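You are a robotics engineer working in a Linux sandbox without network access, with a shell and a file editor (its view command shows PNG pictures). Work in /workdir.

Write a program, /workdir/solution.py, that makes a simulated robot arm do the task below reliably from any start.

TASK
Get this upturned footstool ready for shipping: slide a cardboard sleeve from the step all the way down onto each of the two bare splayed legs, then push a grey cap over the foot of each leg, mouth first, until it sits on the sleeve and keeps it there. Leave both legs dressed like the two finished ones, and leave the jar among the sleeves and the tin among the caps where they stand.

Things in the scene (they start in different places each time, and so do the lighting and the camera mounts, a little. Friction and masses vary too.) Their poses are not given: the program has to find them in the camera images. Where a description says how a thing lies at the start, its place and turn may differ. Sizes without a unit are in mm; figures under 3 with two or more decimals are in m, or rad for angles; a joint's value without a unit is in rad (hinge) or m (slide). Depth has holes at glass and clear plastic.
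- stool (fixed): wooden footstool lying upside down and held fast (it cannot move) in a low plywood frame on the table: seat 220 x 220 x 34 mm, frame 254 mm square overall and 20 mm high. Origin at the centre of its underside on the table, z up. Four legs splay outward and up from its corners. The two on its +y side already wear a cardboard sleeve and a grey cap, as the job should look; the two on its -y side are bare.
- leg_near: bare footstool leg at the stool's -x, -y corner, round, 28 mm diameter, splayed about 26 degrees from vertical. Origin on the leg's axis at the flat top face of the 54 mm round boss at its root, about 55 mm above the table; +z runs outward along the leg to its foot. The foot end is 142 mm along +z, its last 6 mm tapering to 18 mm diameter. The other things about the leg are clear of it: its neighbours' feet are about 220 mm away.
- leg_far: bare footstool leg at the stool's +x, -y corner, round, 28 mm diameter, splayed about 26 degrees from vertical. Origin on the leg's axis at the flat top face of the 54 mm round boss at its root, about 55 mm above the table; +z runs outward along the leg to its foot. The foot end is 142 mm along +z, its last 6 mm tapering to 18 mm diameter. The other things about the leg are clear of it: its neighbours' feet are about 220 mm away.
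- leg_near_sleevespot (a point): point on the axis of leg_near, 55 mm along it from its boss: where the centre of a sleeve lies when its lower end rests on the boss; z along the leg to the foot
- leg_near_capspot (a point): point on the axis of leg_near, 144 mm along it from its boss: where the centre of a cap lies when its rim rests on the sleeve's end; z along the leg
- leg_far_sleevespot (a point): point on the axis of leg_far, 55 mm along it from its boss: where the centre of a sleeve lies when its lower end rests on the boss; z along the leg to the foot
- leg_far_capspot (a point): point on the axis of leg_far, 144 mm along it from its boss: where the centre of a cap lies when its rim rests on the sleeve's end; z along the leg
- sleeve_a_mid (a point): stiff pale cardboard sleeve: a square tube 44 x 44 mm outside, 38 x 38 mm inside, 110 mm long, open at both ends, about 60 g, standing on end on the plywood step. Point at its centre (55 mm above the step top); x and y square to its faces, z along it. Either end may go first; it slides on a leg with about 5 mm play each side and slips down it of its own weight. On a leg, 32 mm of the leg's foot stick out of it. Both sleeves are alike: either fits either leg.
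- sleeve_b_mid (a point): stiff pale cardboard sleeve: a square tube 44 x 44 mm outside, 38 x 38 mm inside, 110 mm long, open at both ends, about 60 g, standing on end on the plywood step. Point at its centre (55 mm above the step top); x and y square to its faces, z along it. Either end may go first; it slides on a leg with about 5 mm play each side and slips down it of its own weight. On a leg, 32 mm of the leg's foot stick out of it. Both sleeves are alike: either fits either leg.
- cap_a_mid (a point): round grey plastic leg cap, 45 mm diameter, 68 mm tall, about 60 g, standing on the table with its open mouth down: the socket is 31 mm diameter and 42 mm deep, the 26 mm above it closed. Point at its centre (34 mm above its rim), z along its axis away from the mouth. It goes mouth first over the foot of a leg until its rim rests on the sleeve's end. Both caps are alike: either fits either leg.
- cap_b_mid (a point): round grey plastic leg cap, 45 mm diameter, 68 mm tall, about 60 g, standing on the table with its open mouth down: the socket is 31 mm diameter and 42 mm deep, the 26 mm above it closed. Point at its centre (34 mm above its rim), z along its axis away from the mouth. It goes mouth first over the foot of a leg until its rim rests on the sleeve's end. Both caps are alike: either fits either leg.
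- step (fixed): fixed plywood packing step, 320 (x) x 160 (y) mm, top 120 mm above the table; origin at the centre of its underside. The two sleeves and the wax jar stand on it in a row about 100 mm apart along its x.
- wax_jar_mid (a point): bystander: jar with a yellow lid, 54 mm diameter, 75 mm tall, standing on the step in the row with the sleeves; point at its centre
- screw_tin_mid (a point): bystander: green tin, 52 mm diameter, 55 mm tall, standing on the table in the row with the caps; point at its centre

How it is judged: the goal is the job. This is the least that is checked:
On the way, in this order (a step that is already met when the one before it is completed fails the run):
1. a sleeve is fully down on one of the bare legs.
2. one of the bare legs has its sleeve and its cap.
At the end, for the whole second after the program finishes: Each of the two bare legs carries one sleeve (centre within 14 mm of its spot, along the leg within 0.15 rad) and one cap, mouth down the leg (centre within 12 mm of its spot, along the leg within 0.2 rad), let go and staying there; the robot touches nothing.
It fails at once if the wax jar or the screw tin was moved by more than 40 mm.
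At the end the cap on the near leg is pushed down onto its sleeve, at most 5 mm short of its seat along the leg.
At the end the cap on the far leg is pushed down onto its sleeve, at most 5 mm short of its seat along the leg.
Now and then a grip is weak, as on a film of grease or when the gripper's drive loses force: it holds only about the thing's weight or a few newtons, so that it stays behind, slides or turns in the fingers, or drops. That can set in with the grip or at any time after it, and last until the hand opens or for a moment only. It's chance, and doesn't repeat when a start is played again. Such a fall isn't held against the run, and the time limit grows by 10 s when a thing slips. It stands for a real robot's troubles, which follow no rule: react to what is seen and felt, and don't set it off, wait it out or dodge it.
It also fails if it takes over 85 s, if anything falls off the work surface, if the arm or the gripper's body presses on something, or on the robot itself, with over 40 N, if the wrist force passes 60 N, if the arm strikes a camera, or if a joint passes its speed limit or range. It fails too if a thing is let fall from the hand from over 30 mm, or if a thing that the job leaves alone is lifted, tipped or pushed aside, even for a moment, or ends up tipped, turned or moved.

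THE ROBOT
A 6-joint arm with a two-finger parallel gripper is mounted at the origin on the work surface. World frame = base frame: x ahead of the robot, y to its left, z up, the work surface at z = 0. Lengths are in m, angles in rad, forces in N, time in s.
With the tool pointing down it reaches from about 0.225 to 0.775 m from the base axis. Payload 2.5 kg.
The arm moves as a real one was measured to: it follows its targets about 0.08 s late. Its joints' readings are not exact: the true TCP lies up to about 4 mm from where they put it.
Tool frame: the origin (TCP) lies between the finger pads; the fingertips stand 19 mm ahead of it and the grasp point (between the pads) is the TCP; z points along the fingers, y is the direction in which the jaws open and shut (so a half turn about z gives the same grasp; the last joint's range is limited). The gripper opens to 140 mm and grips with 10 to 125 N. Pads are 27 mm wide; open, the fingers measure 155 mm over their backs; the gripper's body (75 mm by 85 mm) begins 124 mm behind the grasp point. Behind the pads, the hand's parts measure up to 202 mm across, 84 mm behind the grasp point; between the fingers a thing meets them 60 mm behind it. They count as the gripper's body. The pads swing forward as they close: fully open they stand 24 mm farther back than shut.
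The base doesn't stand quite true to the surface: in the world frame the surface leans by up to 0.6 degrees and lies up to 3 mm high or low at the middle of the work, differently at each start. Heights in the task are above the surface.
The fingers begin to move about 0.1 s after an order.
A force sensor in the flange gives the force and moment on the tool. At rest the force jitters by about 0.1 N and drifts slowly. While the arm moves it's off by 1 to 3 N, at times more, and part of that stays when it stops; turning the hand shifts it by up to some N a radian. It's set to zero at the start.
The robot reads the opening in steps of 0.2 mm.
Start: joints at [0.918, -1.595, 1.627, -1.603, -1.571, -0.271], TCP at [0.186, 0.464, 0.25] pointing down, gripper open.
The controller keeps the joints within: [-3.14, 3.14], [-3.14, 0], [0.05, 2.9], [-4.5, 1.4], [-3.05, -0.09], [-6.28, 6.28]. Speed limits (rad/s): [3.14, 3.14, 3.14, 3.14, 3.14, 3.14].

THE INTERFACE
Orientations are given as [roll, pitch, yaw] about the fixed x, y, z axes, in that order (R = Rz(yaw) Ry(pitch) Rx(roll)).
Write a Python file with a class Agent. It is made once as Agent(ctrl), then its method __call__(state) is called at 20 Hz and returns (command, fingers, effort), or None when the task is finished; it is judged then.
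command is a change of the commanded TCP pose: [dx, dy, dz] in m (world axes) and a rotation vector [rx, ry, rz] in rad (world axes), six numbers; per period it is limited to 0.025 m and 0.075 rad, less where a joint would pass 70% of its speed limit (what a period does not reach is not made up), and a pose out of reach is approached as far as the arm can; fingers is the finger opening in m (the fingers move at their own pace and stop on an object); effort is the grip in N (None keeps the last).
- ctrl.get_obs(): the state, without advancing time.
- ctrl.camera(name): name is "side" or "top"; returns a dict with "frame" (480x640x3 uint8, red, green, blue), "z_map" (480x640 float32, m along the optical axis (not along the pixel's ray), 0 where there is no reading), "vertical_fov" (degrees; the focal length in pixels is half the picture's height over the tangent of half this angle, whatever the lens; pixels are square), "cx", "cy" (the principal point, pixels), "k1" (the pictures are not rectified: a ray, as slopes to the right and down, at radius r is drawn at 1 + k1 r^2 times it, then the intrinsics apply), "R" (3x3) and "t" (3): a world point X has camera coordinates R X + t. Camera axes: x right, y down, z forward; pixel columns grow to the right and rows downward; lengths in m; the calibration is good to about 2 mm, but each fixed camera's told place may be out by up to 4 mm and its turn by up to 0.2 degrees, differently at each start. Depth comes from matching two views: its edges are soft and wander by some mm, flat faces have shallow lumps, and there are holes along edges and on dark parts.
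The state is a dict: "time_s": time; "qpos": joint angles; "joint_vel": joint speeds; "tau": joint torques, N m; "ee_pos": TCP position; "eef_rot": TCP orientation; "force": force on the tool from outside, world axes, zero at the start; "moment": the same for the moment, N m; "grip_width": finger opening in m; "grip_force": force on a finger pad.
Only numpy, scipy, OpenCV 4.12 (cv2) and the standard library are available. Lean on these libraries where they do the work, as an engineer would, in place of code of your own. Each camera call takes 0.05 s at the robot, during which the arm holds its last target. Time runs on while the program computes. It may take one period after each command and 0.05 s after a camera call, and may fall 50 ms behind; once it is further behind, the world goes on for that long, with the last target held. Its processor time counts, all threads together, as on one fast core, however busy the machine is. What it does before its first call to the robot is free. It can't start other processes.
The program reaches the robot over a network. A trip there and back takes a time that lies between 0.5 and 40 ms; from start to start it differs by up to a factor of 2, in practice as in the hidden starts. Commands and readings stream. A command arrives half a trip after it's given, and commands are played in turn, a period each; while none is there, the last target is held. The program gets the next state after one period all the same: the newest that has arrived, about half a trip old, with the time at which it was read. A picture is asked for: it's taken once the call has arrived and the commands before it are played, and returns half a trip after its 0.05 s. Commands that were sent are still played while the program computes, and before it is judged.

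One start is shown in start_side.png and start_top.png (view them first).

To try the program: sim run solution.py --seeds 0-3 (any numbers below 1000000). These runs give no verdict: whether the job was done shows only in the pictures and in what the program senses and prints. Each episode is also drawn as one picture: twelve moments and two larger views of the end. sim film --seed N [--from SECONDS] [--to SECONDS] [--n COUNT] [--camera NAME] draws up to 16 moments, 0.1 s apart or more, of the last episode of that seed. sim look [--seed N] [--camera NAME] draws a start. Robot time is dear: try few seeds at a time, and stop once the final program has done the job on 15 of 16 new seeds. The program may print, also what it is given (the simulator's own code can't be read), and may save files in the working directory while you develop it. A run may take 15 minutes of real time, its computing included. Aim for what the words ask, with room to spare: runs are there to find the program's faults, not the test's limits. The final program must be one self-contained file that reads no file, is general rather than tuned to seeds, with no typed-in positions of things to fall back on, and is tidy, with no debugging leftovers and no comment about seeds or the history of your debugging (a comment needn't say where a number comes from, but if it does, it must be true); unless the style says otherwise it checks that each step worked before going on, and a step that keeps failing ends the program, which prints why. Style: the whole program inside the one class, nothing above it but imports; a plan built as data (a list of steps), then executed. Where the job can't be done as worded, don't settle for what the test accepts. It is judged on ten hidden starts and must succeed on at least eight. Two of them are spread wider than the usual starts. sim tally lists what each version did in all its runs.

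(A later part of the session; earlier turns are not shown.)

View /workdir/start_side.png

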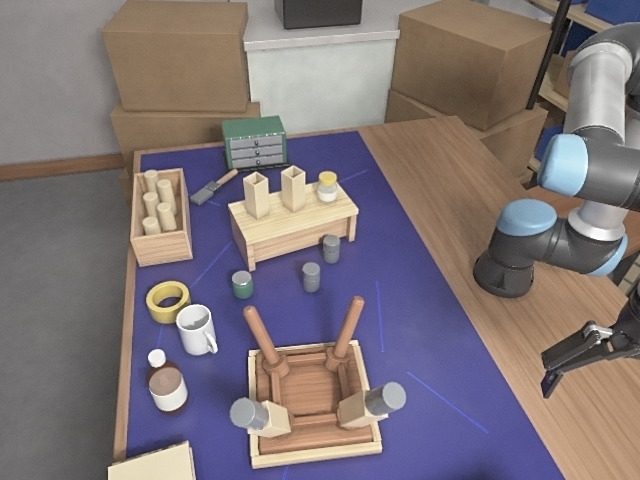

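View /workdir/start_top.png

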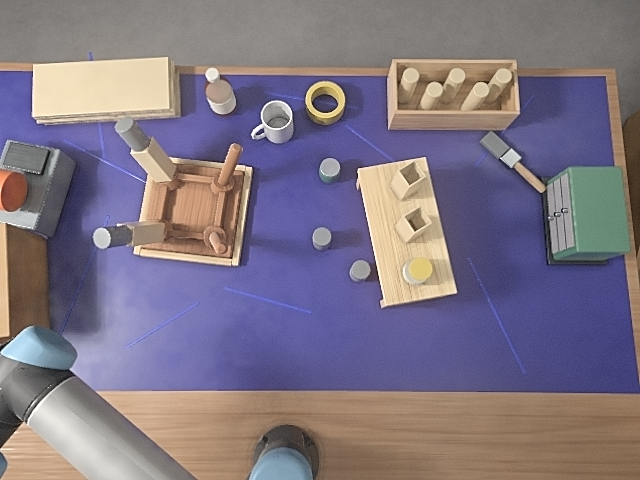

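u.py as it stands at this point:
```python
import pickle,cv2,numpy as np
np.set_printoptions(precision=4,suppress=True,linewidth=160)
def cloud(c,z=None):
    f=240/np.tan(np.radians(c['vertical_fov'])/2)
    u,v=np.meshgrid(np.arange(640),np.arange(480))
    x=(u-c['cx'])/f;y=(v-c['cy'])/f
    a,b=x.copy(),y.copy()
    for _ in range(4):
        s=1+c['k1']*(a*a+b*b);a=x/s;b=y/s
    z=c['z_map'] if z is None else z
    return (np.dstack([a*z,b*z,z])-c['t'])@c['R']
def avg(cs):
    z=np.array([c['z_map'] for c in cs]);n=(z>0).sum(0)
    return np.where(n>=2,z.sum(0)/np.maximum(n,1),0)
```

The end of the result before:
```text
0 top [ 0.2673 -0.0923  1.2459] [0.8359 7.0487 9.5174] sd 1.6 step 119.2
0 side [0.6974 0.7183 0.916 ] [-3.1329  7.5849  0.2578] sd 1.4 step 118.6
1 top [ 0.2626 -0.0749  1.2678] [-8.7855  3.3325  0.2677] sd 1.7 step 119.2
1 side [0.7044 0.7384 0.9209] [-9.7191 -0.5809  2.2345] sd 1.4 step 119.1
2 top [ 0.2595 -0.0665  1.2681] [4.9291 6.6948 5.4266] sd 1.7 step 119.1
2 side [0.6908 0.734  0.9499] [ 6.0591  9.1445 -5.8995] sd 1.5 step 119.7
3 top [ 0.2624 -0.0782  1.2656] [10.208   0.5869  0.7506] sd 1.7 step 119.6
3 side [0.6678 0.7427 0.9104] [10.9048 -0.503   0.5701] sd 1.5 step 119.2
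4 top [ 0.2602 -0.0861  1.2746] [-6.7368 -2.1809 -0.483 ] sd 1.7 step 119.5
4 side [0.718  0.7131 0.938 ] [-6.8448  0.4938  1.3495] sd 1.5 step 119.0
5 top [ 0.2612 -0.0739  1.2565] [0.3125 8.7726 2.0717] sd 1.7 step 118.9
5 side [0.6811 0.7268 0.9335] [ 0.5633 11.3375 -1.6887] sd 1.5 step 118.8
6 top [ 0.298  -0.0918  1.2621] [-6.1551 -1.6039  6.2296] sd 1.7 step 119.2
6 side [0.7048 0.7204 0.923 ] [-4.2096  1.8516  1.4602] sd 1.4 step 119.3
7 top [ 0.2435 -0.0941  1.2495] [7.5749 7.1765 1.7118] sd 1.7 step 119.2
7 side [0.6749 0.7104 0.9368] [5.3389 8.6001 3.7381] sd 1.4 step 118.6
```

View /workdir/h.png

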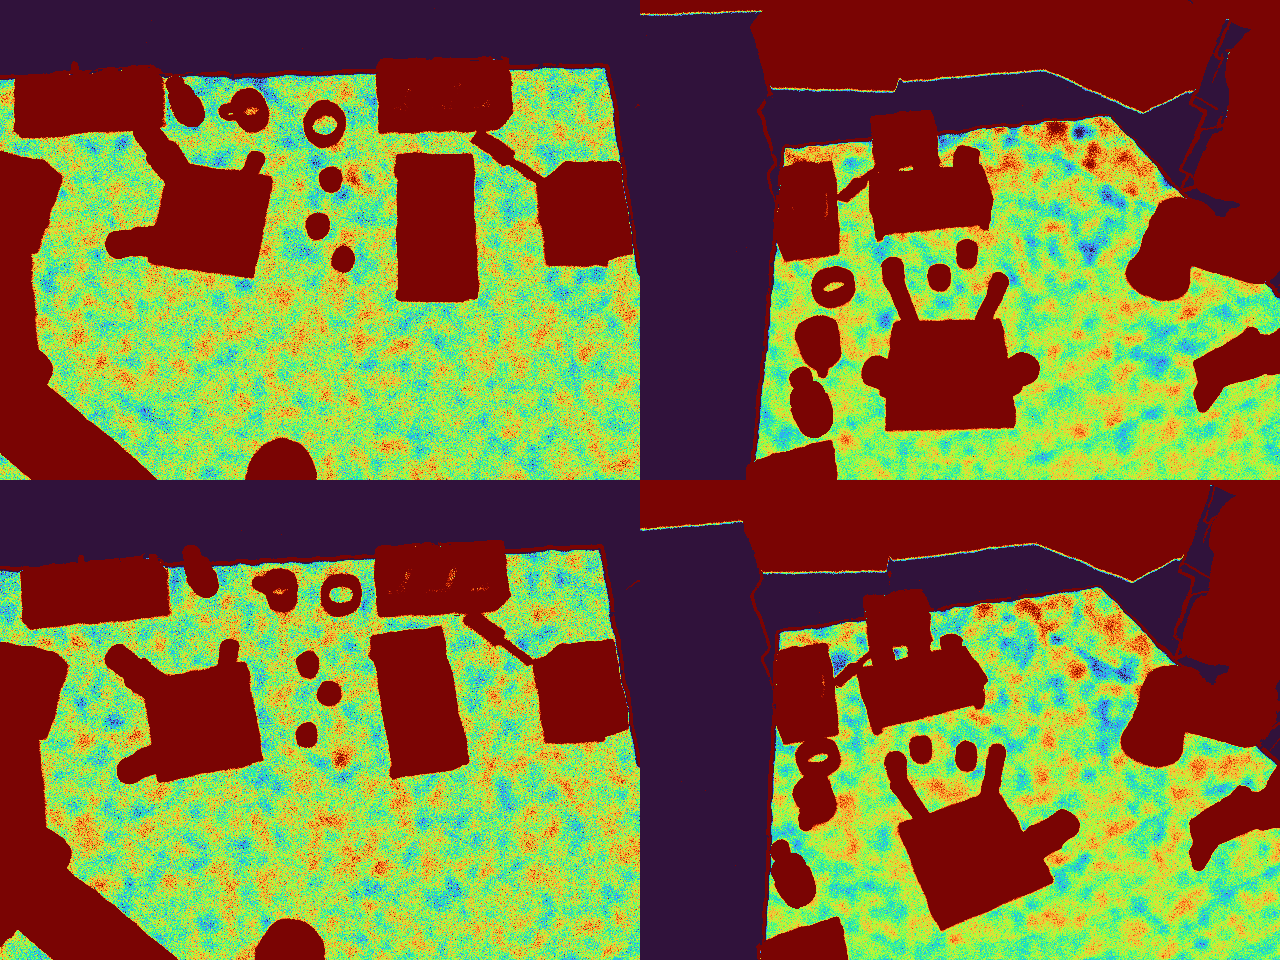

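```bash
cd /workdir; cat >> u.py <<'E'
def level(c,z):
    P=cloud(c,z)
    m=(P[...,0]>.1)&(P[...,0]<.8)&(abs(P[...,1])<.55)&(abs(P[...,2])<.03)&(z>0)
    Q=P[m][::7];A=np.c_[Q[:,0]-.5,Q[:,1],np.ones(len(Q))];k=np.ones(len(Q),bool)
    for _ in range(6):
        w=np.linalg.lstsq(A[k],Q[k,2],rcond=None)[0];r=Q[:,2]-A@w;k=abs(r)<2.5*r[k].std()
    return P,w
def proj(c,X):
    f=240/np.tan(np.radians(c['vertical_fov'])/2)
    Y=X@c['R'].T+c['t'];a=Y[...,:2]/Y[...,2:]
    return a*(1+c['k1']*(a*a).sum(-1,keepdims=True))*f+[c['cx'],c['cy']]
E
cat > v3.py <<'E'
from u import *
from scipy.optimize import least_squares
from scipy.spatial.transform import Rotation as Ro
from scipy import ndimage as ni
tiles=[]
for i in range(8):
    d=pickle.load(open(f'data/s{i}.pkl','rb'));o=[]
    for n in('top','side'):
        c=d[n][0];z=avg(d[n]);P,w=level(c,z)
        nrm=np.array([-w[0],-w[1],1]);R=Ro.align_vectors([[0,0,1]],[nrm/np.linalg.norm(nrm)])[0].as_matrix()
        P=(P-[.5,0,w[2]])@R.T+[.5,0,.0008]
        g=cv2.morphologyEx(z,cv2.MORPH_GRADIENT,np.ones((3,3)))
        Q=P[(z>0)&(g<.025)];C=c['frame'][(z>0)&(g<.025)]
        m=(abs(Q[:,0]-.55)<.3)&(abs(Q[:,1]-.1)<.35)
        if i<3:
            im=np.zeros((600,600,3),np.uint8)
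            for q,col in sorted(zip(Q[m].tolist(),C[m].tolist()),key=lambda a:a[0][2]):
                cc=cv2.applyColorMap(np.uint8([[np.clip(q[2]/.25,0,1)*255]]),cv2.COLORMAP_TURBO)[0,0].tolist()
                cv2.circle(im,(int((.45-q[1])*1000),int((.85-q[0])*1000)),1,cc,-1)
            o.append(im)
        if n=='top':
            hi=(P[...,2]>.085)&(P[...,2]<.26)&(abs(P[...,0]-.53)<.22)&(P[...,1]>-.03)&(P[...,1]<.45)&(z>0)
            L,k=ni.label(hi); seeds=[P[L==j].mean(0) for j in range(1,k+1) if (L==j).sum()>60 and .15<P[L==j][:,2].max()<.2 and P[L==j][:,1].mean()<.2 and P[L==j][:,0].mean()<.72]
            seeds.sort(key=lambda s:s[0])
        res=[]
        for s,sg in zip(seeds,(-1,1)):
            k=(np.linalg.norm(Q[:,:2]-s[:2],axis=1)<.06)&(Q[:,2]>.075)&(Q[:,2]<.172);X=Q[k]
            def f(p):
                a=np.array([np.sin(p[2])*np.cos(p[3]),np.sin(p[2])*np.sin(p[3]),np.cos(p[2])])
                return np.linalg.norm(np.cross(X-[p[0],p[1],.13],a),axis=1)-.014
            r=least_squares(f,[s[0],s[1]-(.01 if n=='side' else 0),.45,-np.pi/2+sg*.78],loss='soft_l1',f_scale=.002,x_scale=[.01,.01,.1,.1])
            res.append(r.x)
            print(i,n,len(X),r.x[:2]*1e3,np.degrees(r.x[2:]),'%.1f'%(r.fun.std()*1e3))
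        if len(res)==2:
            v=res[1][:2]-res[0][:2];print('    dist %.1f yaw %.1f'%(np.linalg.norm(v)*1e3,np.degrees(np.arctan2(v[1],v[0]))))
    if o:tiles.append(np.vstack(o))
cv2.imwrite('h.png',np.hstack(tiles))
E
python3 v3.py
```

View /workdir/h.png

```text
0 top 8 [472.8692  88.1171] [  24.0497 -150.4495] 0.4
0 top 192 [662.076   55.4102] [ 24.1486 -62.3253] 0.9
    dist 192.0 yaw -9.8
0 side 348 [484.7245 112.5964] [  25.9524 -145.8138] 2.1
0 side 373 [654.0702  82.8254] [ 26.9662 -54.755 ] 2.3
    dist 171.9 yaw -10.0
1 top 37 [458.7109  94.0027] [  26.2482 -127.2697] 0.3
1 top 243 [650.8523 126.7018] [ 23.9062 -32.431 ] 1.2
    dist 194.9 yaw 9.7
1 side 390 [476.0936 115.0328] [  25.6684 -129.8506] 2.6
1 side 354 [653.1353 118.9417] [ 25.3965 -35.8826] 1.0
    dist 177.1 yaw 1.3
2 top 48 [468.3072  67.257 ] [  26.6052 -141.8324] 0.4
2 top 230 [658.2805  34.2205] [ 28.1967 -51.8812] 1.0
    dist 192.8 yaw -9.9
2 side 340 [485.4821  91.1782] [  25.6569 -142.5824] 2.4
2 side 334 [655.0309  66.5312] [ 26.991  -49.6603] 2.2
    dist 171.3 yaw -8.3
3 top 12 [422.422  144.4043] [  25.7179 -132.9307] 0.3
3 top 192 [614.5783 150.9026] [ 25.6363 -42.7733] 1.0
    dist 192.3 yaw 1.9
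3 side 426 [421.7858 146.5149] [  25.5414 -132.9182] 1.0
3 side 395 [606.7608 179.1801] [ 25.4557 -41.2124] 2.4
    dist 187.8 yaw 10.0
4 top 4 [228.0628 361.2124] [  84.1556 -218.6991] 0.1
4 top 220 [702.3915  49.3344] [ 26.2709 -54.0343] 1.1
    dist 567.7 yaw -33.3
4 side 349 [526.171  102.6309] [  25.6021 -139.6808] 2.3
4 side 406 [694.7417  77.3415] [ 26.2715 -53.3216] 2.6
    dist 170.5 yaw -8.5
5 top 1 [510.1072 165.132 ] [  37.2516 -134.5273] 0.0
5 top 222 [689.4453 136.4611] [ 24.928  -50.8408] 0.9
    dist 181.6 yaw -9.1
5 side 426 [513.9358 175.1529] [  25.2555 -138.3328] 2.5
5 side 424 [681.4573 163.3116] [ 27.5971 -46.8811] 2.6
    dist 167.9 yaw -4.0
6 top 6 [505.2284 146.9435] [  34.6491 -112.137 ] 0.2
6 top 200 [674.1866 112.0258] [ 26.3969 -53.8438] 0.9
    dist 172.5 yaw -11.7
6 side 409 [501.0534 146.8796] [  26.2881 -137.3225] 2.5
6 side 418 [669.9716 141.7215] [ 26.4786 -44.1924] 2.2
    dist 169.0 yaw -1.7
7 top 1 [484.2995 170.6784] [  36.7719 -133.5238] 0.0
7 top 204 [668.3404 135.9842] [ 26.5422 -52.7544] 0.9
    dist 187.3 yaw -10.7
7 side 425 [478.7108 155.846 ] [  26.9161 -144.044 ] 1.0
7 side 408 [663.9175 164.9289] [ 25.581  -49.5372] 2.3
    dist 185.4 yaw 2.8
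```

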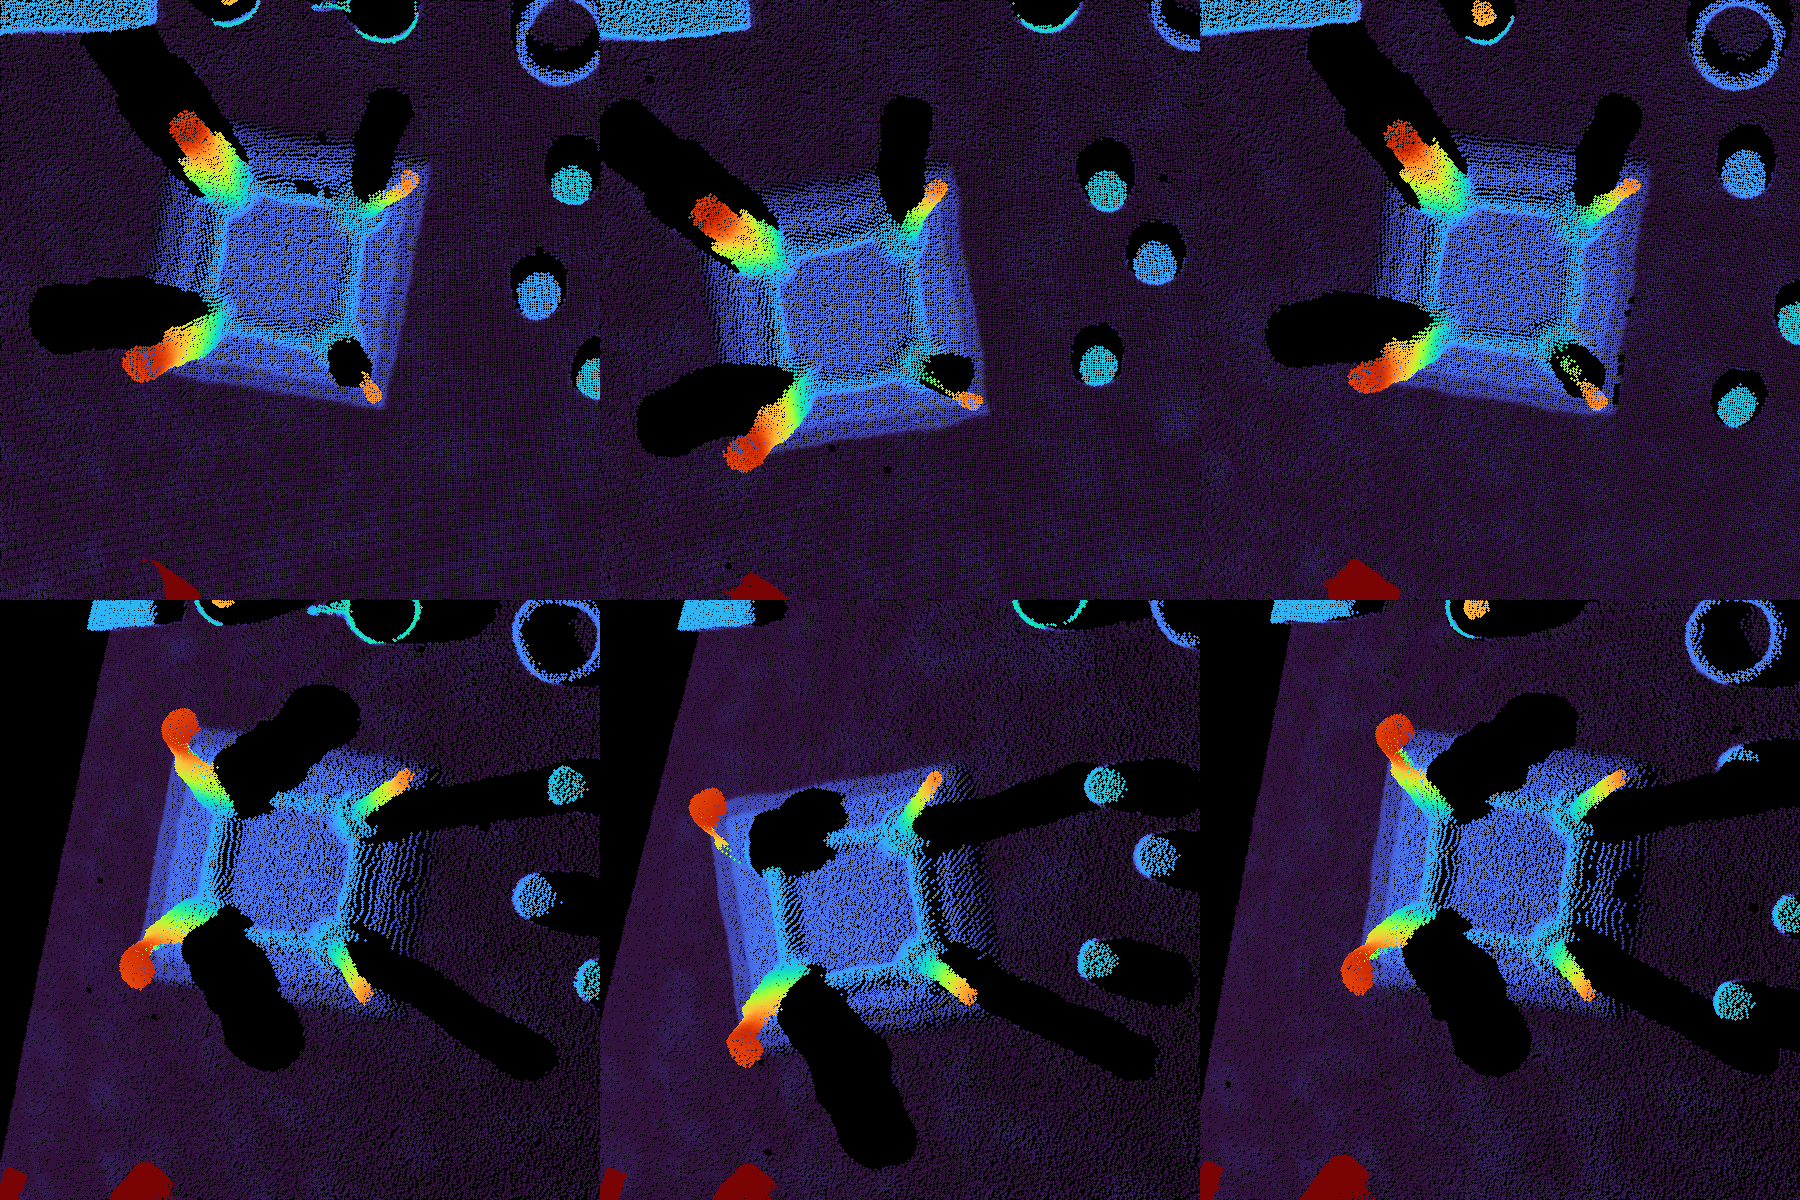

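```bash
cd /workdir; cat > perc.py <<'E'
from types import SimpleNamespace as Record
import cv2
import numpy as np
from scipy import ndimage
from scipy.spatial import cKDTree
from scipy.spatial.transform import Rotation

class Agent:
    UP = np.array([0.0, 0.0, 1.0])
    SPLAY = np.radians(26.0)
    BOSS_XY, BOSS_Z = 0.0676, 0.055
    LEG_LENGTH = 0.142

    @staticmethod
    def pose(position=(0, 0, 0), rotvec=(0, 0, 0)):
        T = np.eye(4)
        T[:3, :3] = cv2.Rodrigues(np.array(rotvec, float))[0]
        T[:3, 3] = position
        return T

    @staticmethod
    def apply(T, points):
        return points @ T[:3, :3].T + T[:3, 3]

    def leg_frame(self, sx, sy):
        boss = (sx * self.BOSS_XY, sy * self.BOSS_XY, self.BOSS_Z)
        return self.pose(boss, np.arctan2(sy, sx) * self.UP) @ self.pose(rotvec=(0, self.SPLAY, 0))

    @staticmethod
    def rod(radius, z0, z1, lid=0.0):
        angles = np.linspace(0, 2 * np.pi, 24, endpoint=False)
        ring = np.c_[np.cos(angles), np.sin(angles), 0 * angles]
        points = [radius * ring + (0, 0, z) for z in np.arange(z0 + 0.005, z1 - 0.003, 0.006)]
        normals = [ring] * len(points)
        if lid:
            points += [r * ring[::2] + (0, 0, z1) for r in (0.3 * lid, 0.6 * lid)]
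            normals += [np.tile((0, 0, 1.0), (12, 1))] * 2
        hull = np.vstack([radius * ring + (0, 0, z) for z in (z0, z1)])
        return Record(points=np.vstack(points), normals=np.vstack(normals), hulls=[hull])

    @staticmethod
    def tube(half, z0, z1):
        across, along = np.meshgrid(np.linspace(-0.7, 0.7, 5) * half, np.arange(z0 + 0.007, z1 - 0.005, 0.006))
        face = np.c_[np.full(across.size, half), across.ravel(), along.ravel()]
        turns = Rotation.from_euler("z", [0, 90, 180, 270], degrees=True).as_matrix()
        hull = np.array([(x, y, z) for x in (-half, half) for y in (-half, half) for z in (z0, z1)])
        return Record(points=np.vstack([face @ R.T for R in turns]), normals=np.repeat(turns[:, :, 0], len(face), 0), hulls=[hull])

    def assemble(self, pieces):
        return Record(points=np.vstack([self.apply(T, m.points) for m, T in pieces]),
                      normals=np.vstack([m.normals @ T[:3, :3].T for m, T in pieces]),
                      hulls=[self.apply(T, h) for m, T in pieces for h in m.hulls])

    @staticmethod
    def project(view, points):
        local = points @ view.R.T + view.t
        slope = local[..., :2] / local[..., 2:]
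        return slope * (1 + view.k1 * (slope ** 2).sum(-1, keepdims=True)) * view.focal + view.centre, local[..., 2]

    @staticmethod
    def depth_at(view, pixels):
        col = np.clip(np.rint(pixels[..., 0]).astype(int), 0, 639)
        row = np.clip(np.rint(pixels[..., 1]).astype(int), 0, 479)
        return view.depth[row, col]

    def surface_terms(self, view, model, T, gate):
        points, normals = self.apply(T, model.points), model.normals @ T[:3, :3].T
        rays = points - view.eye
        facing = -(rays * normals).sum(1) / np.linalg.norm(rays, axis=1)
        pixels, expected = self.project(view, points)
        measured = self.depth_at(view, pixels)
        keep = (facing > 0.45) & (abs(measured - expected) < gate)
        gaps = (rays * normals).sum(1) * (measured / expected - 1)
        return points[keep], normals[keep], gaps[keep], np.full(keep.sum(), 0.008)

    def outline_terms(self, view, hull, reach):
        corners = hull[cv2.convexHull(self.project(view, hull)[0].astype(np.float32), returnPoints=False)[:, 0]]
        loop = np.vstack([corners, corners[:1]])
        arc = np.r_[0, np.cumsum(np.linalg.norm(np.diff(loop, axis=0), axis=1))]
        stations = np.arange(0.002, arc[-1], 0.004)
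        side = np.searchsorted(arc, stations) - 1
        tangents = (loop[side + 1] - loop[side]) / np.diff(arc)[side, None]
        points = loop[side] + tangents * (stations - arc[side])[:, None]
        normals = np.cross(tangents, points - view.eye)
        normals /= np.linalg.norm(normals, axis=1, keepdims=True)
        normals *= np.sign(((points - hull.mean(0)) * normals).sum(1, keepdims=True))
        offsets = np.arange(-0.008, 0.0081, 0.001)
        pixels, expected = self.project(view, points[:, None] + offsets[:, None] * normals[:, None])
        profile = cv2.remap(view.colour, pixels.astype(np.float32), None, cv2.INTER_LINEAR).astype(np.float32)
        contrast = np.linalg.norm(profile[:, 2:] - profile[:, :-2], axis=2)
        peak = np.argmax(contrast * np.exp(-0.5 * (offsets[1:-1] / reach) ** 2), axis=1).clip(1, len(offsets) - 4)
        before, at, after = (contrast[np.arange(len(peak)), peak + k] for k in (-1, 0, 1))
        gaps = offsets[peak + 1] + 0.0005 * np.clip((after - before) / np.maximum(2 * at - before - after, 1e-3), -2, 2)
        ahead = expected[:, 8:9] - self.depth_at(view, pixels[:, [2, 14]])
        hidden = (ahead > (0.03, 0.005)) & (ahead < 0.5)
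        keep = (at > 12) & ~hidden.any(1)
        return points[keep], normals[keep], gaps[keep], np.full(keep.sum(), 0.002)

    def refine(self, views, model, T, spread, rounds=6, dbg=None):
        """spread: prior sigma of shift along and turn about the model's own axes"""
        moved = np.zeros(6)
        for k in range(rounds):
            reach = max(0.006 * 0.7 ** k, 0.002)
            terms = [self.surface_terms(view, model, T, 0.008 + 3 * reach) for view in views]
            terms += [self.outline_terms(view, self.apply(T, hull), reach) for view in views for hull in model.hulls]
            points, normals, gaps, sigma = (np.concatenate(column) for column in zip(*terms))
            local, normals = (points - T[:3, 3]) @ T[:3, :3], normals @ T[:3, :3]
            J = np.c_[normals, np.cross(local, normals)]
            weight = 1 / (sigma ** 2 * (1 + (gaps / (0.5 * reach + 0.25 * sigma)) ** 2))
            stiffness = 1 / np.square(spread)
            step = np.linalg.solve(J.T @ (J * weight[:, None]) + np.diag(stiffness), J.T @ (weight * gaps) - stiffness * moved)
            moved += step
            T = T @ self.pose(step[:3], step[3:])
        if dbg is not None: dbg.append((points, normals@T[:3,:3].T, gaps, sigma))
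        return T
E
cat > v4.py <<'E'
from u import *
from perc import *
import time
A=Agent()
def mkview(cs,mode='t'):
    c=cs[0];z=avg(cs);P,w=level(c,z)
    nrm=np.array([-w[0],-w[1],1]);R=Rotation.align_vectors([[0,0,1]],[nrm/np.linalg.norm(nrm)])[0].as_matrix()
    eye=-c['R'].T@c['t']
    eye=R@(eye-[.5,0,w[2]])+[.5,0,.0008]
    Rc=c['R']@R.T
    if mode=='s':
        e2=eye+[0,0,w[2]];z=z*e2[2]/eye[2];eye=e2
    return Record(R=Rc,t=-Rc@eye,eye=eye,k1=c['k1'],focal=240/np.tan(np.radians(c['vertical_fov'])/2),centre=np.array([c['cx'],c['cy']]),depth=z,colour=c['frame'])
init=[(.582,.165,-10),(.54,.2,9.7),(.578,.143,-9.9),(.515,.241,1.9),(.623,.16,-8.5),(.606,.24,-6),(.588,.222,-3),(.585,.24,-7)]
leg=A.rod(.014,.01,.136);leg.hulls[0]=np.vstack([leg.hulls[0],A.rod(.009,.13,.142).hulls[0]])
g=np.mgrid[-.04:.041:.008,-.04:.041:.008].reshape(2,-1).T
frame=Record(points=np.c_[g,np.full(len(g),.034)],normals=np.tile([0,0,1.],(len(g),1)),hulls=A.tube(.127,0,.02).hulls)
cap=A.rod(.0225,.11,.178,lid=.0225);sl=A.tube(.022,0,.11)
stool=A.assemble([(frame,np.eye(4))]+[(leg,A.leg_frame(s,-1)) for s in(-1,1)]+[(m,A.leg_frame(s,1)) for s in(-1,1) for m in(cap,sl)])
tiles=[]
if __name__=='__main__':
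  for i in range(8):
    d=pickle.load(open(f'data/s{i}.pkl','rb'));o=[]
    for n in('top','side'):
        v=mkview(d[n]);T=A.pose((*init[i][:2],0),(0,0,np.radians(init[i][2])))
        t=time.time()
        for _ in range(3):
            dbg=[];T=A.refine([v],stool,T,[.05,.05,.05,1e-5,1e-5,.3],dbg=dbg)
        s=''
        for sx in(-1,1):
            L=T@A.leg_frame(sx,-1);L2=A.refine([v],leg,L,[.01,.01,.01,1e-5,1e-5,1e-5])
            F=L@A.pose((0,0,.142));D=A.refine([v],A.assemble([(leg,A.pose((0,0,-.142)))]),F,[.01,.01,.01,.1,.1,1e-5]);D=np.linalg.inv(F)@D
            s+=' | %s %s'%(np.round(D[:3,3]*1e3,1),np.round(np.degrees(D[:2,2]),1))
        print(i,n,np.round(T[:3,3]*1e3,1),'%.1f'%np.degrees(np.arctan2(T[1,0],T[0,0])),s,'%.2f'%(time.time()-t))
        c=A.project(v,T[:3,3]+[0,0,.08])[0].astype(int);c0=np.clip(c-[120,100],0,[400,280]);im=cv2.resize(v.colour[c0[1]:c0[1]+200,c0[0]:c0[0]+240,::-1],None,fx=4,fy=4,interpolation=cv2.INTER_CUBIC)
        p,nn,gp,sg=dbg[0]
        for q in A.project(v,p[sg<.003])[0]: cv2.circle(im,tuple(((q-c0+.5)*4).astype(int).tolist()),1,(0,255,0),-1)
        o.append(im)
    tiles.append(np.hstack(o))
  cv2.imwrite('h.png',np.vstack(tiles[:2]))
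E
python3 v4.py
```

View /workdir/h.png

```text
0 top [585.5 167.8  -2.3] -10.0  | [ 2.9 -0.5  0.1] [ 1.  -0.4] | [ 4.7  1.9 -3.5] [1.3 1.2] 0.09
0 side [580.3 168.5  -1. ] -10.0  | [ 5.4  0.9 -4.4] [0.2 0.6] | [ 6.1 -2.8 -4.6] [ 0.8 -0.4] 0.10
1 top [539.6 205.6  -2.2] 9.1  | [4.2 1.6 0.3] [1.1 0.2] | [ 6.5  2.6 -2.8] [2.  1.9] 0.07
1 side [542.3 200.   -1.9] 9.4  | [5. 1. 0.] [1.5 0.2] | [ 7.5 -3.9 -1.9] [ 2.5 -1.6] 0.08
2 top [576.6 147.4  -1.5] -8.4  | [-1.2 -0.6 -1.8] [-1.  -0.4] | [ 6.8  2.4 -3.7] [2.4 1.7] 0.07
2 side [578.6 149.7  -1. ] -8.3  | [ 5.1  1.8 -2.6] [0.8 0.2] | [ 5.2 -2.3 -3.6] [ 0.2 -0.5] 0.07
3 top [514.2 243.2  -2. ] 1.7  | [ 4.1 -0.6  1.1] [ 1.4 -0.9] | [ 6.2  3.1 -4.6] [2.  1.7] 0.07
3 side [513.6 246.2  -1.8] 1.6  | [ 3.5  0.2 -3.5] [0.3 0.1] | [ 5.4 -2.2  0.2] [ 1.5 -0.8] 0.07
4 top [619.5 158.2  -1.3] -9.0  | [-0.3 -0.3  0.2] [-1.1 -0.4] | [ 8.2  3.6 -6.1] [2.7 2.2] 0.07
4 side [620.2 160.5  -2.3] -8.4  | [ 5.6  1.6 -3.6] [1.9 0.2] | [ 4.2 -1.3 -3.2] [0.2 0. ] 0.07
5 top [602.  239.5  -2.7] -4.9  | [-2.   0.8 -1. ] [-1.8 -0.6] | [ 4.2  2.5 -1.8] [1.8 1.7] 0.07
5 side [602.2 239.3  -1.7] -4.2  | [ 2.5  0.7 -3.9] [-0.2 -0.2] | [ 6.4 -1.  -1.2] [ 3.  -0.6] 0.07
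6 top [582.9 213.7  -1.9] -2.3  | [3.3 0.  1.6] [ 0.6 -0.1] | [ 4.5  0.5 -3.8] [1.1 0.8] 0.08
6 side [584.3 215.7  -1.7] -2.7  | [ 4.9  1.6 -2.8] [1.4 0.6] | [ 1.9 -1.4 -4.2] [-1.1  0.1] 0.07
7 top [581.7 241.   -1.8] -5.5  | [ 2.3 -0.3  2.3] [ 0.5 -0.6] | [ 5.3  2.2 -3.1] [1.8 1.6] 0.07
7 side [583.4 242.4  -1.8] -5.4  | [ 5.7  1.3 -1.2] [2.7 0.6] | [ 5.3 -1.7 -0.1] [ 1.6 -0.9] 0.07
```

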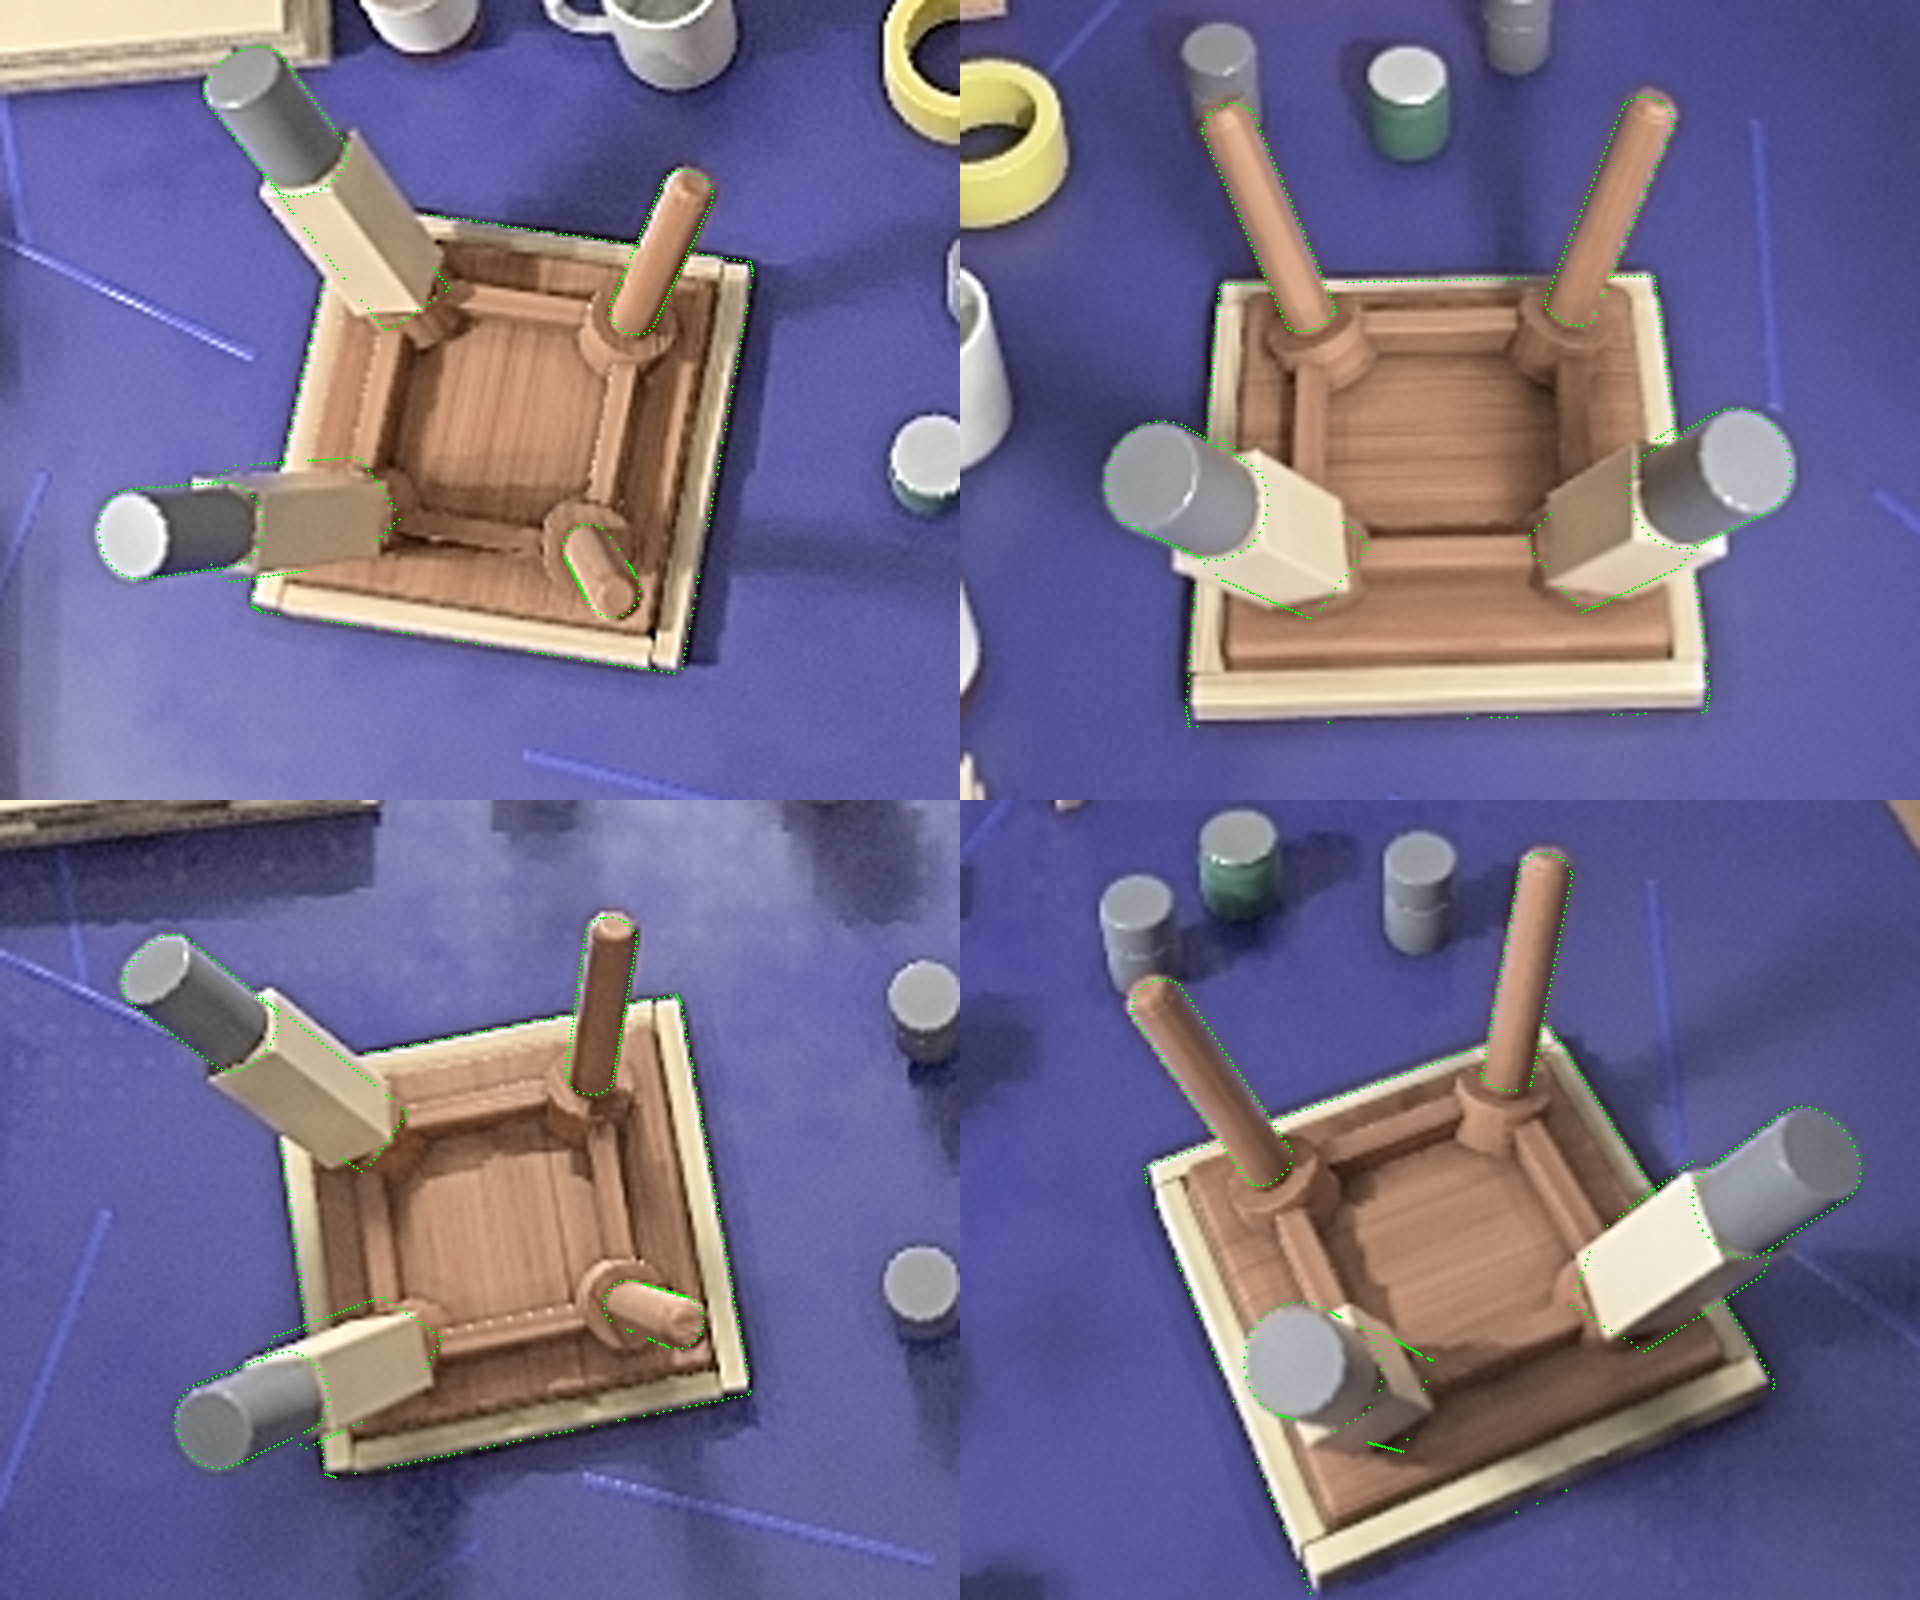

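```bash
cd /workdir; cat > v5.py <<'E'
from v4 import *
from scipy import ndimage as ni
def E(m): return Record(points=m.points[:0],normals=m.normals[:0],hulls=m.hulls)
def S(m): return Record(points=m.points,normals=m.normals,hulls=[])
st=A.assemble([(frame,np.eye(4))]+[(E(leg),A.leg_frame(s,-1)) for s in(-1,1)]+[(E(cap),A.leg_frame(s,1)) for s in(-1,1)])
for mode in 'ts':
  print(mode);allr=[];dd=[]
  for i in range(8):
    d=pickle.load(open(f'data/s{i}.pkl','rb'));vs=[];Ts=[];s=''
    for n in('top','side'):
        v=mkview(d[n],mode);T=A.pose((*init[i][:2],0),(0,0,np.radians(init[i][2])))
        for _ in range(3): T=A.refine([v],st,T,[.05,.05,.05,1e-5,1e-5,.3])
        Te=A.refine([v],E(st),T,[.05,.05,.05,1e-5,1e-5,.3],rounds=10)
        s+=' %s %s %.1f edge %s'%(n,np.round(T[:3,3]*1e3,1),np.degrees(np.arctan2(T[1,0],T[0,0])),np.round((Te-T)[:3,3]*1e3,1))
        Ts.append(T)
        v.t=v.R@T[:3,3]+v.t;v.R=v.R@T[:3,:3];v.eye=-v.R.T@v.t;vs.append(v)
    print(i,s);dd.append((Ts[0]-Ts[1])[:3,3]*1e3)
    r=[]
    for sx in(-1,1):
        F=A.leg_frame(sx,-1)@A.pose((0,0,.142));m=A.assemble([(leg,A.pose((0,0,-.142)))])
        D=np.linalg.inv(F)@A.refine(vs,E(m),F,[.01,.01,.01,.1,.1,1e-5],rounds=10);r+=[*D[:3,3]*1e3,*np.degrees(D[:2,2])]
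    for v in vs:
        r.append(np.median(A.surface_terms(v,leg,A.leg_frame(1,-1),.02)[2])*1e3)
        r.append(np.median(A.surface_terms(v,cap,A.leg_frame(1,1),.02)[2])*1e3)
    allr.append(r)
  print(np.round(allr,1));print(np.round(np.mean(allr,0),1),np.mean(dd,0),np.std(dd,0))
E
python3 v5.py
```

```text
t
0  top [585.3 167.5  -1.1] -10.1 edge [ 0.1  0.2 -1.8] side [580.4 169.    0.9] -10.0 edge [0.  0.2 0.5]
1  top [539.3 205.5  -1.1] 9.1 edge [ 0.2  0.3 -1.7] side [542.6 201.8   0.4] 9.5 edge [0.1 0.2 0.4]
2  top [576.5 147.1  -0.4] -8.4 edge [ 0.   0.  -0.3] side [578.7 150.6   1. ] -8.3 edge [0.1 0.3 1.1]
3  top [513.8 242.7  -0.3] 1.7 edge [ 0.3  0.4 -2.1] side [513.9 247.9   0.5] 1.7 edge [0.  0.  0.2]
4  top [618.8 158.   -0. ] -8.9 edge [ 0.4  0.3 -1.5] side [620.4 161.8  -0.1] -8.4 edge [-0.1 -0.4 -0.9]
5  top [601.5 239.1  -1. ] -4.8 edge [ 0.2  0.7 -3. ] side [602.2 240.7   0.2] -4.2 edge [0.  0.3 1.1]
6  top [582.7 213.4  -1.3] -2.4 edge [ 0.3  0.4 -2.8] side [584.6 216.2  -0.1] -2.8 edge [-0.  -0.1  0.2]
7  top [581.1 240.3  -0.2] -5.6 edge [ 0.2  0.3 -1.7] side [583.8 244.    0.6] -5.4 edge [-0.  -0.  -0.3]
[[ 3.9 -0.7 -4.3  0.4  0.1  2.1  0.2 -3.9  0.4  0.5 -3.  -2.4 -5.6  0.2]
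 [ 4.1  1.3  1.3  1.3  0.5  3.2  0.3  0.8  1.2  0.9 -3.8 -1.3 -6.   0.1]
 [-0.5 -0.4 -1.8 -0.6 -0.1  2.7 -0.2 -2.4  0.3  0.1 -4.2 -3.2 -6.   1.7]
 [ 4.4  0.1 -3.9  1.2 -0.1  2.1 -0.1  1.4  0.6  0.2 -4.4 -3.9 -5.3  0.3]
 [ 0.6 -0.2 -3.  -0.7 -0.6  3.5 -0.3 -3.1  0.8  0.3 -5.3 -0.9 -5.5  1.1]
 [-0.7  0.1 -3.8 -1.4 -0.5  3.4  1.6 -1.1  1.4  1.1 -2.7 -1.6 -4.3  0.5]
 [ 3.7  0.4 -3.   0.7  0.1  1.3 -0.6 -5.8 -0.9  0.4 -2.9  0.  -4.1  1.9]
 [ 2.3  0.2  0.7  0.8 -0.   2.2 -0.2  1.3  0.3  0.1 -3.1 -3.  -5.3 -0.1]]
[ 2.2  0.1 -2.2  0.2 -0.1  2.6  0.1 -1.6  0.5  0.4 -3.7 -2.  -5.3  0.7] [-0.9586 -2.2926 -1.1205] [2.428  2.5271 0.5854]
s
0  top [587.5 169.    0.9] -10.1 edge [-0.4 -0.4  1.9] side [580.3 168.9   1. ] -10.0 edge [0.  0.2 0.7]
1  top [539.4 205.6  -1.1] 9.1 edge [ 0.2  0.3 -1.7] side [542.2 200.8   0.8] 9.5 edge [0.3 1.1 1.9]
2  top [578.  147.9   0.5] -8.5 edge [-0.7 -0.4  2.6] side [579.5 153.8  -0.1] -8.3 edge [-0.1 -0.5 -1.1]
3  top [514.  242.8  -0.2] 1.7 edge [ 0.3  0.5 -2.2] side [513.8 247.6   0.6] 1.7 edge [0.1 0.1 0.3]
4  top [618.6 157.9  -0.1] -8.9 edge [ 0.4  0.3 -1.6] side [620.3 161.1   0.1] -8.4 edge [-0.   0.1 -0. ]
5  top [602.  239.6  -0.6] -4.8 edge [ 0.3  0.7 -2.8] side [602.4 241.6  -0.1] -4.2 edge [0.  0.3 0.8]
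6  top [583.8 214.8   0. ] -2.3 edge [ 0.4  0.3 -1.6] side [584.4 215.3   0.2] -2.8 edge [0.  0.  0.4]
7  top [581.7 240.7   0. ] -5.5 edge [ 0.2  0.3 -1.4] side [583.4 242.3   1.3] -5.4 edge [0.1 0.4 0.9]
[[ 4.8 -0.8 -4.3  0.7  0.   2.3 -0.  -3.9  0.3  0.5 -4.3 -3.9 -5.8  0.3]
 [ 4.   1.3  1.9  1.3  0.5  3.5  0.4  0.7  1.3  1.  -3.8 -1.3 -6.3  0.5]
 [-0.3 -0.4 -2.6 -0.8 -0.2  3.  -0.3  1.2  0.8  0.3 -4.4 -3.7 -5.1  1. ]
 [ 4.4  0.1 -3.9  1.2 -0.2  2.2 -0.1  1.5  0.6  0.2 -4.4 -3.9 -5.3  0.4]
 [ 0.5 -0.3 -2.8 -0.7 -0.6  3.5 -0.3 -3.   0.8  0.3 -5.2 -0.8 -5.8  1.1]
 [-0.5  0.3 -4.3 -1.5 -0.6  3.6  1.6 -1.   1.5  1.1 -3.  -1.7 -4.2  0.4]
 [ 3.9  0.4 -2.7  0.7  0.1  2.  -0.7 -5.8 -0.8  0.4 -3.7 -0.4 -4.1  2. ]
 [ 2.4 -0.  -3.7  0.4 -0.2  2.5 -0.2  1.5  0.3 -0.  -3.3 -2.9 -5.7  0.2]]
[ 2.4  0.1 -2.8  0.2 -0.2  2.8  0.1 -1.1  0.6  0.5 -4.  -2.3 -5.3  0.7] [-0.1747 -1.6475 -0.5289] [2.9161 3.0891 0.7291]
```

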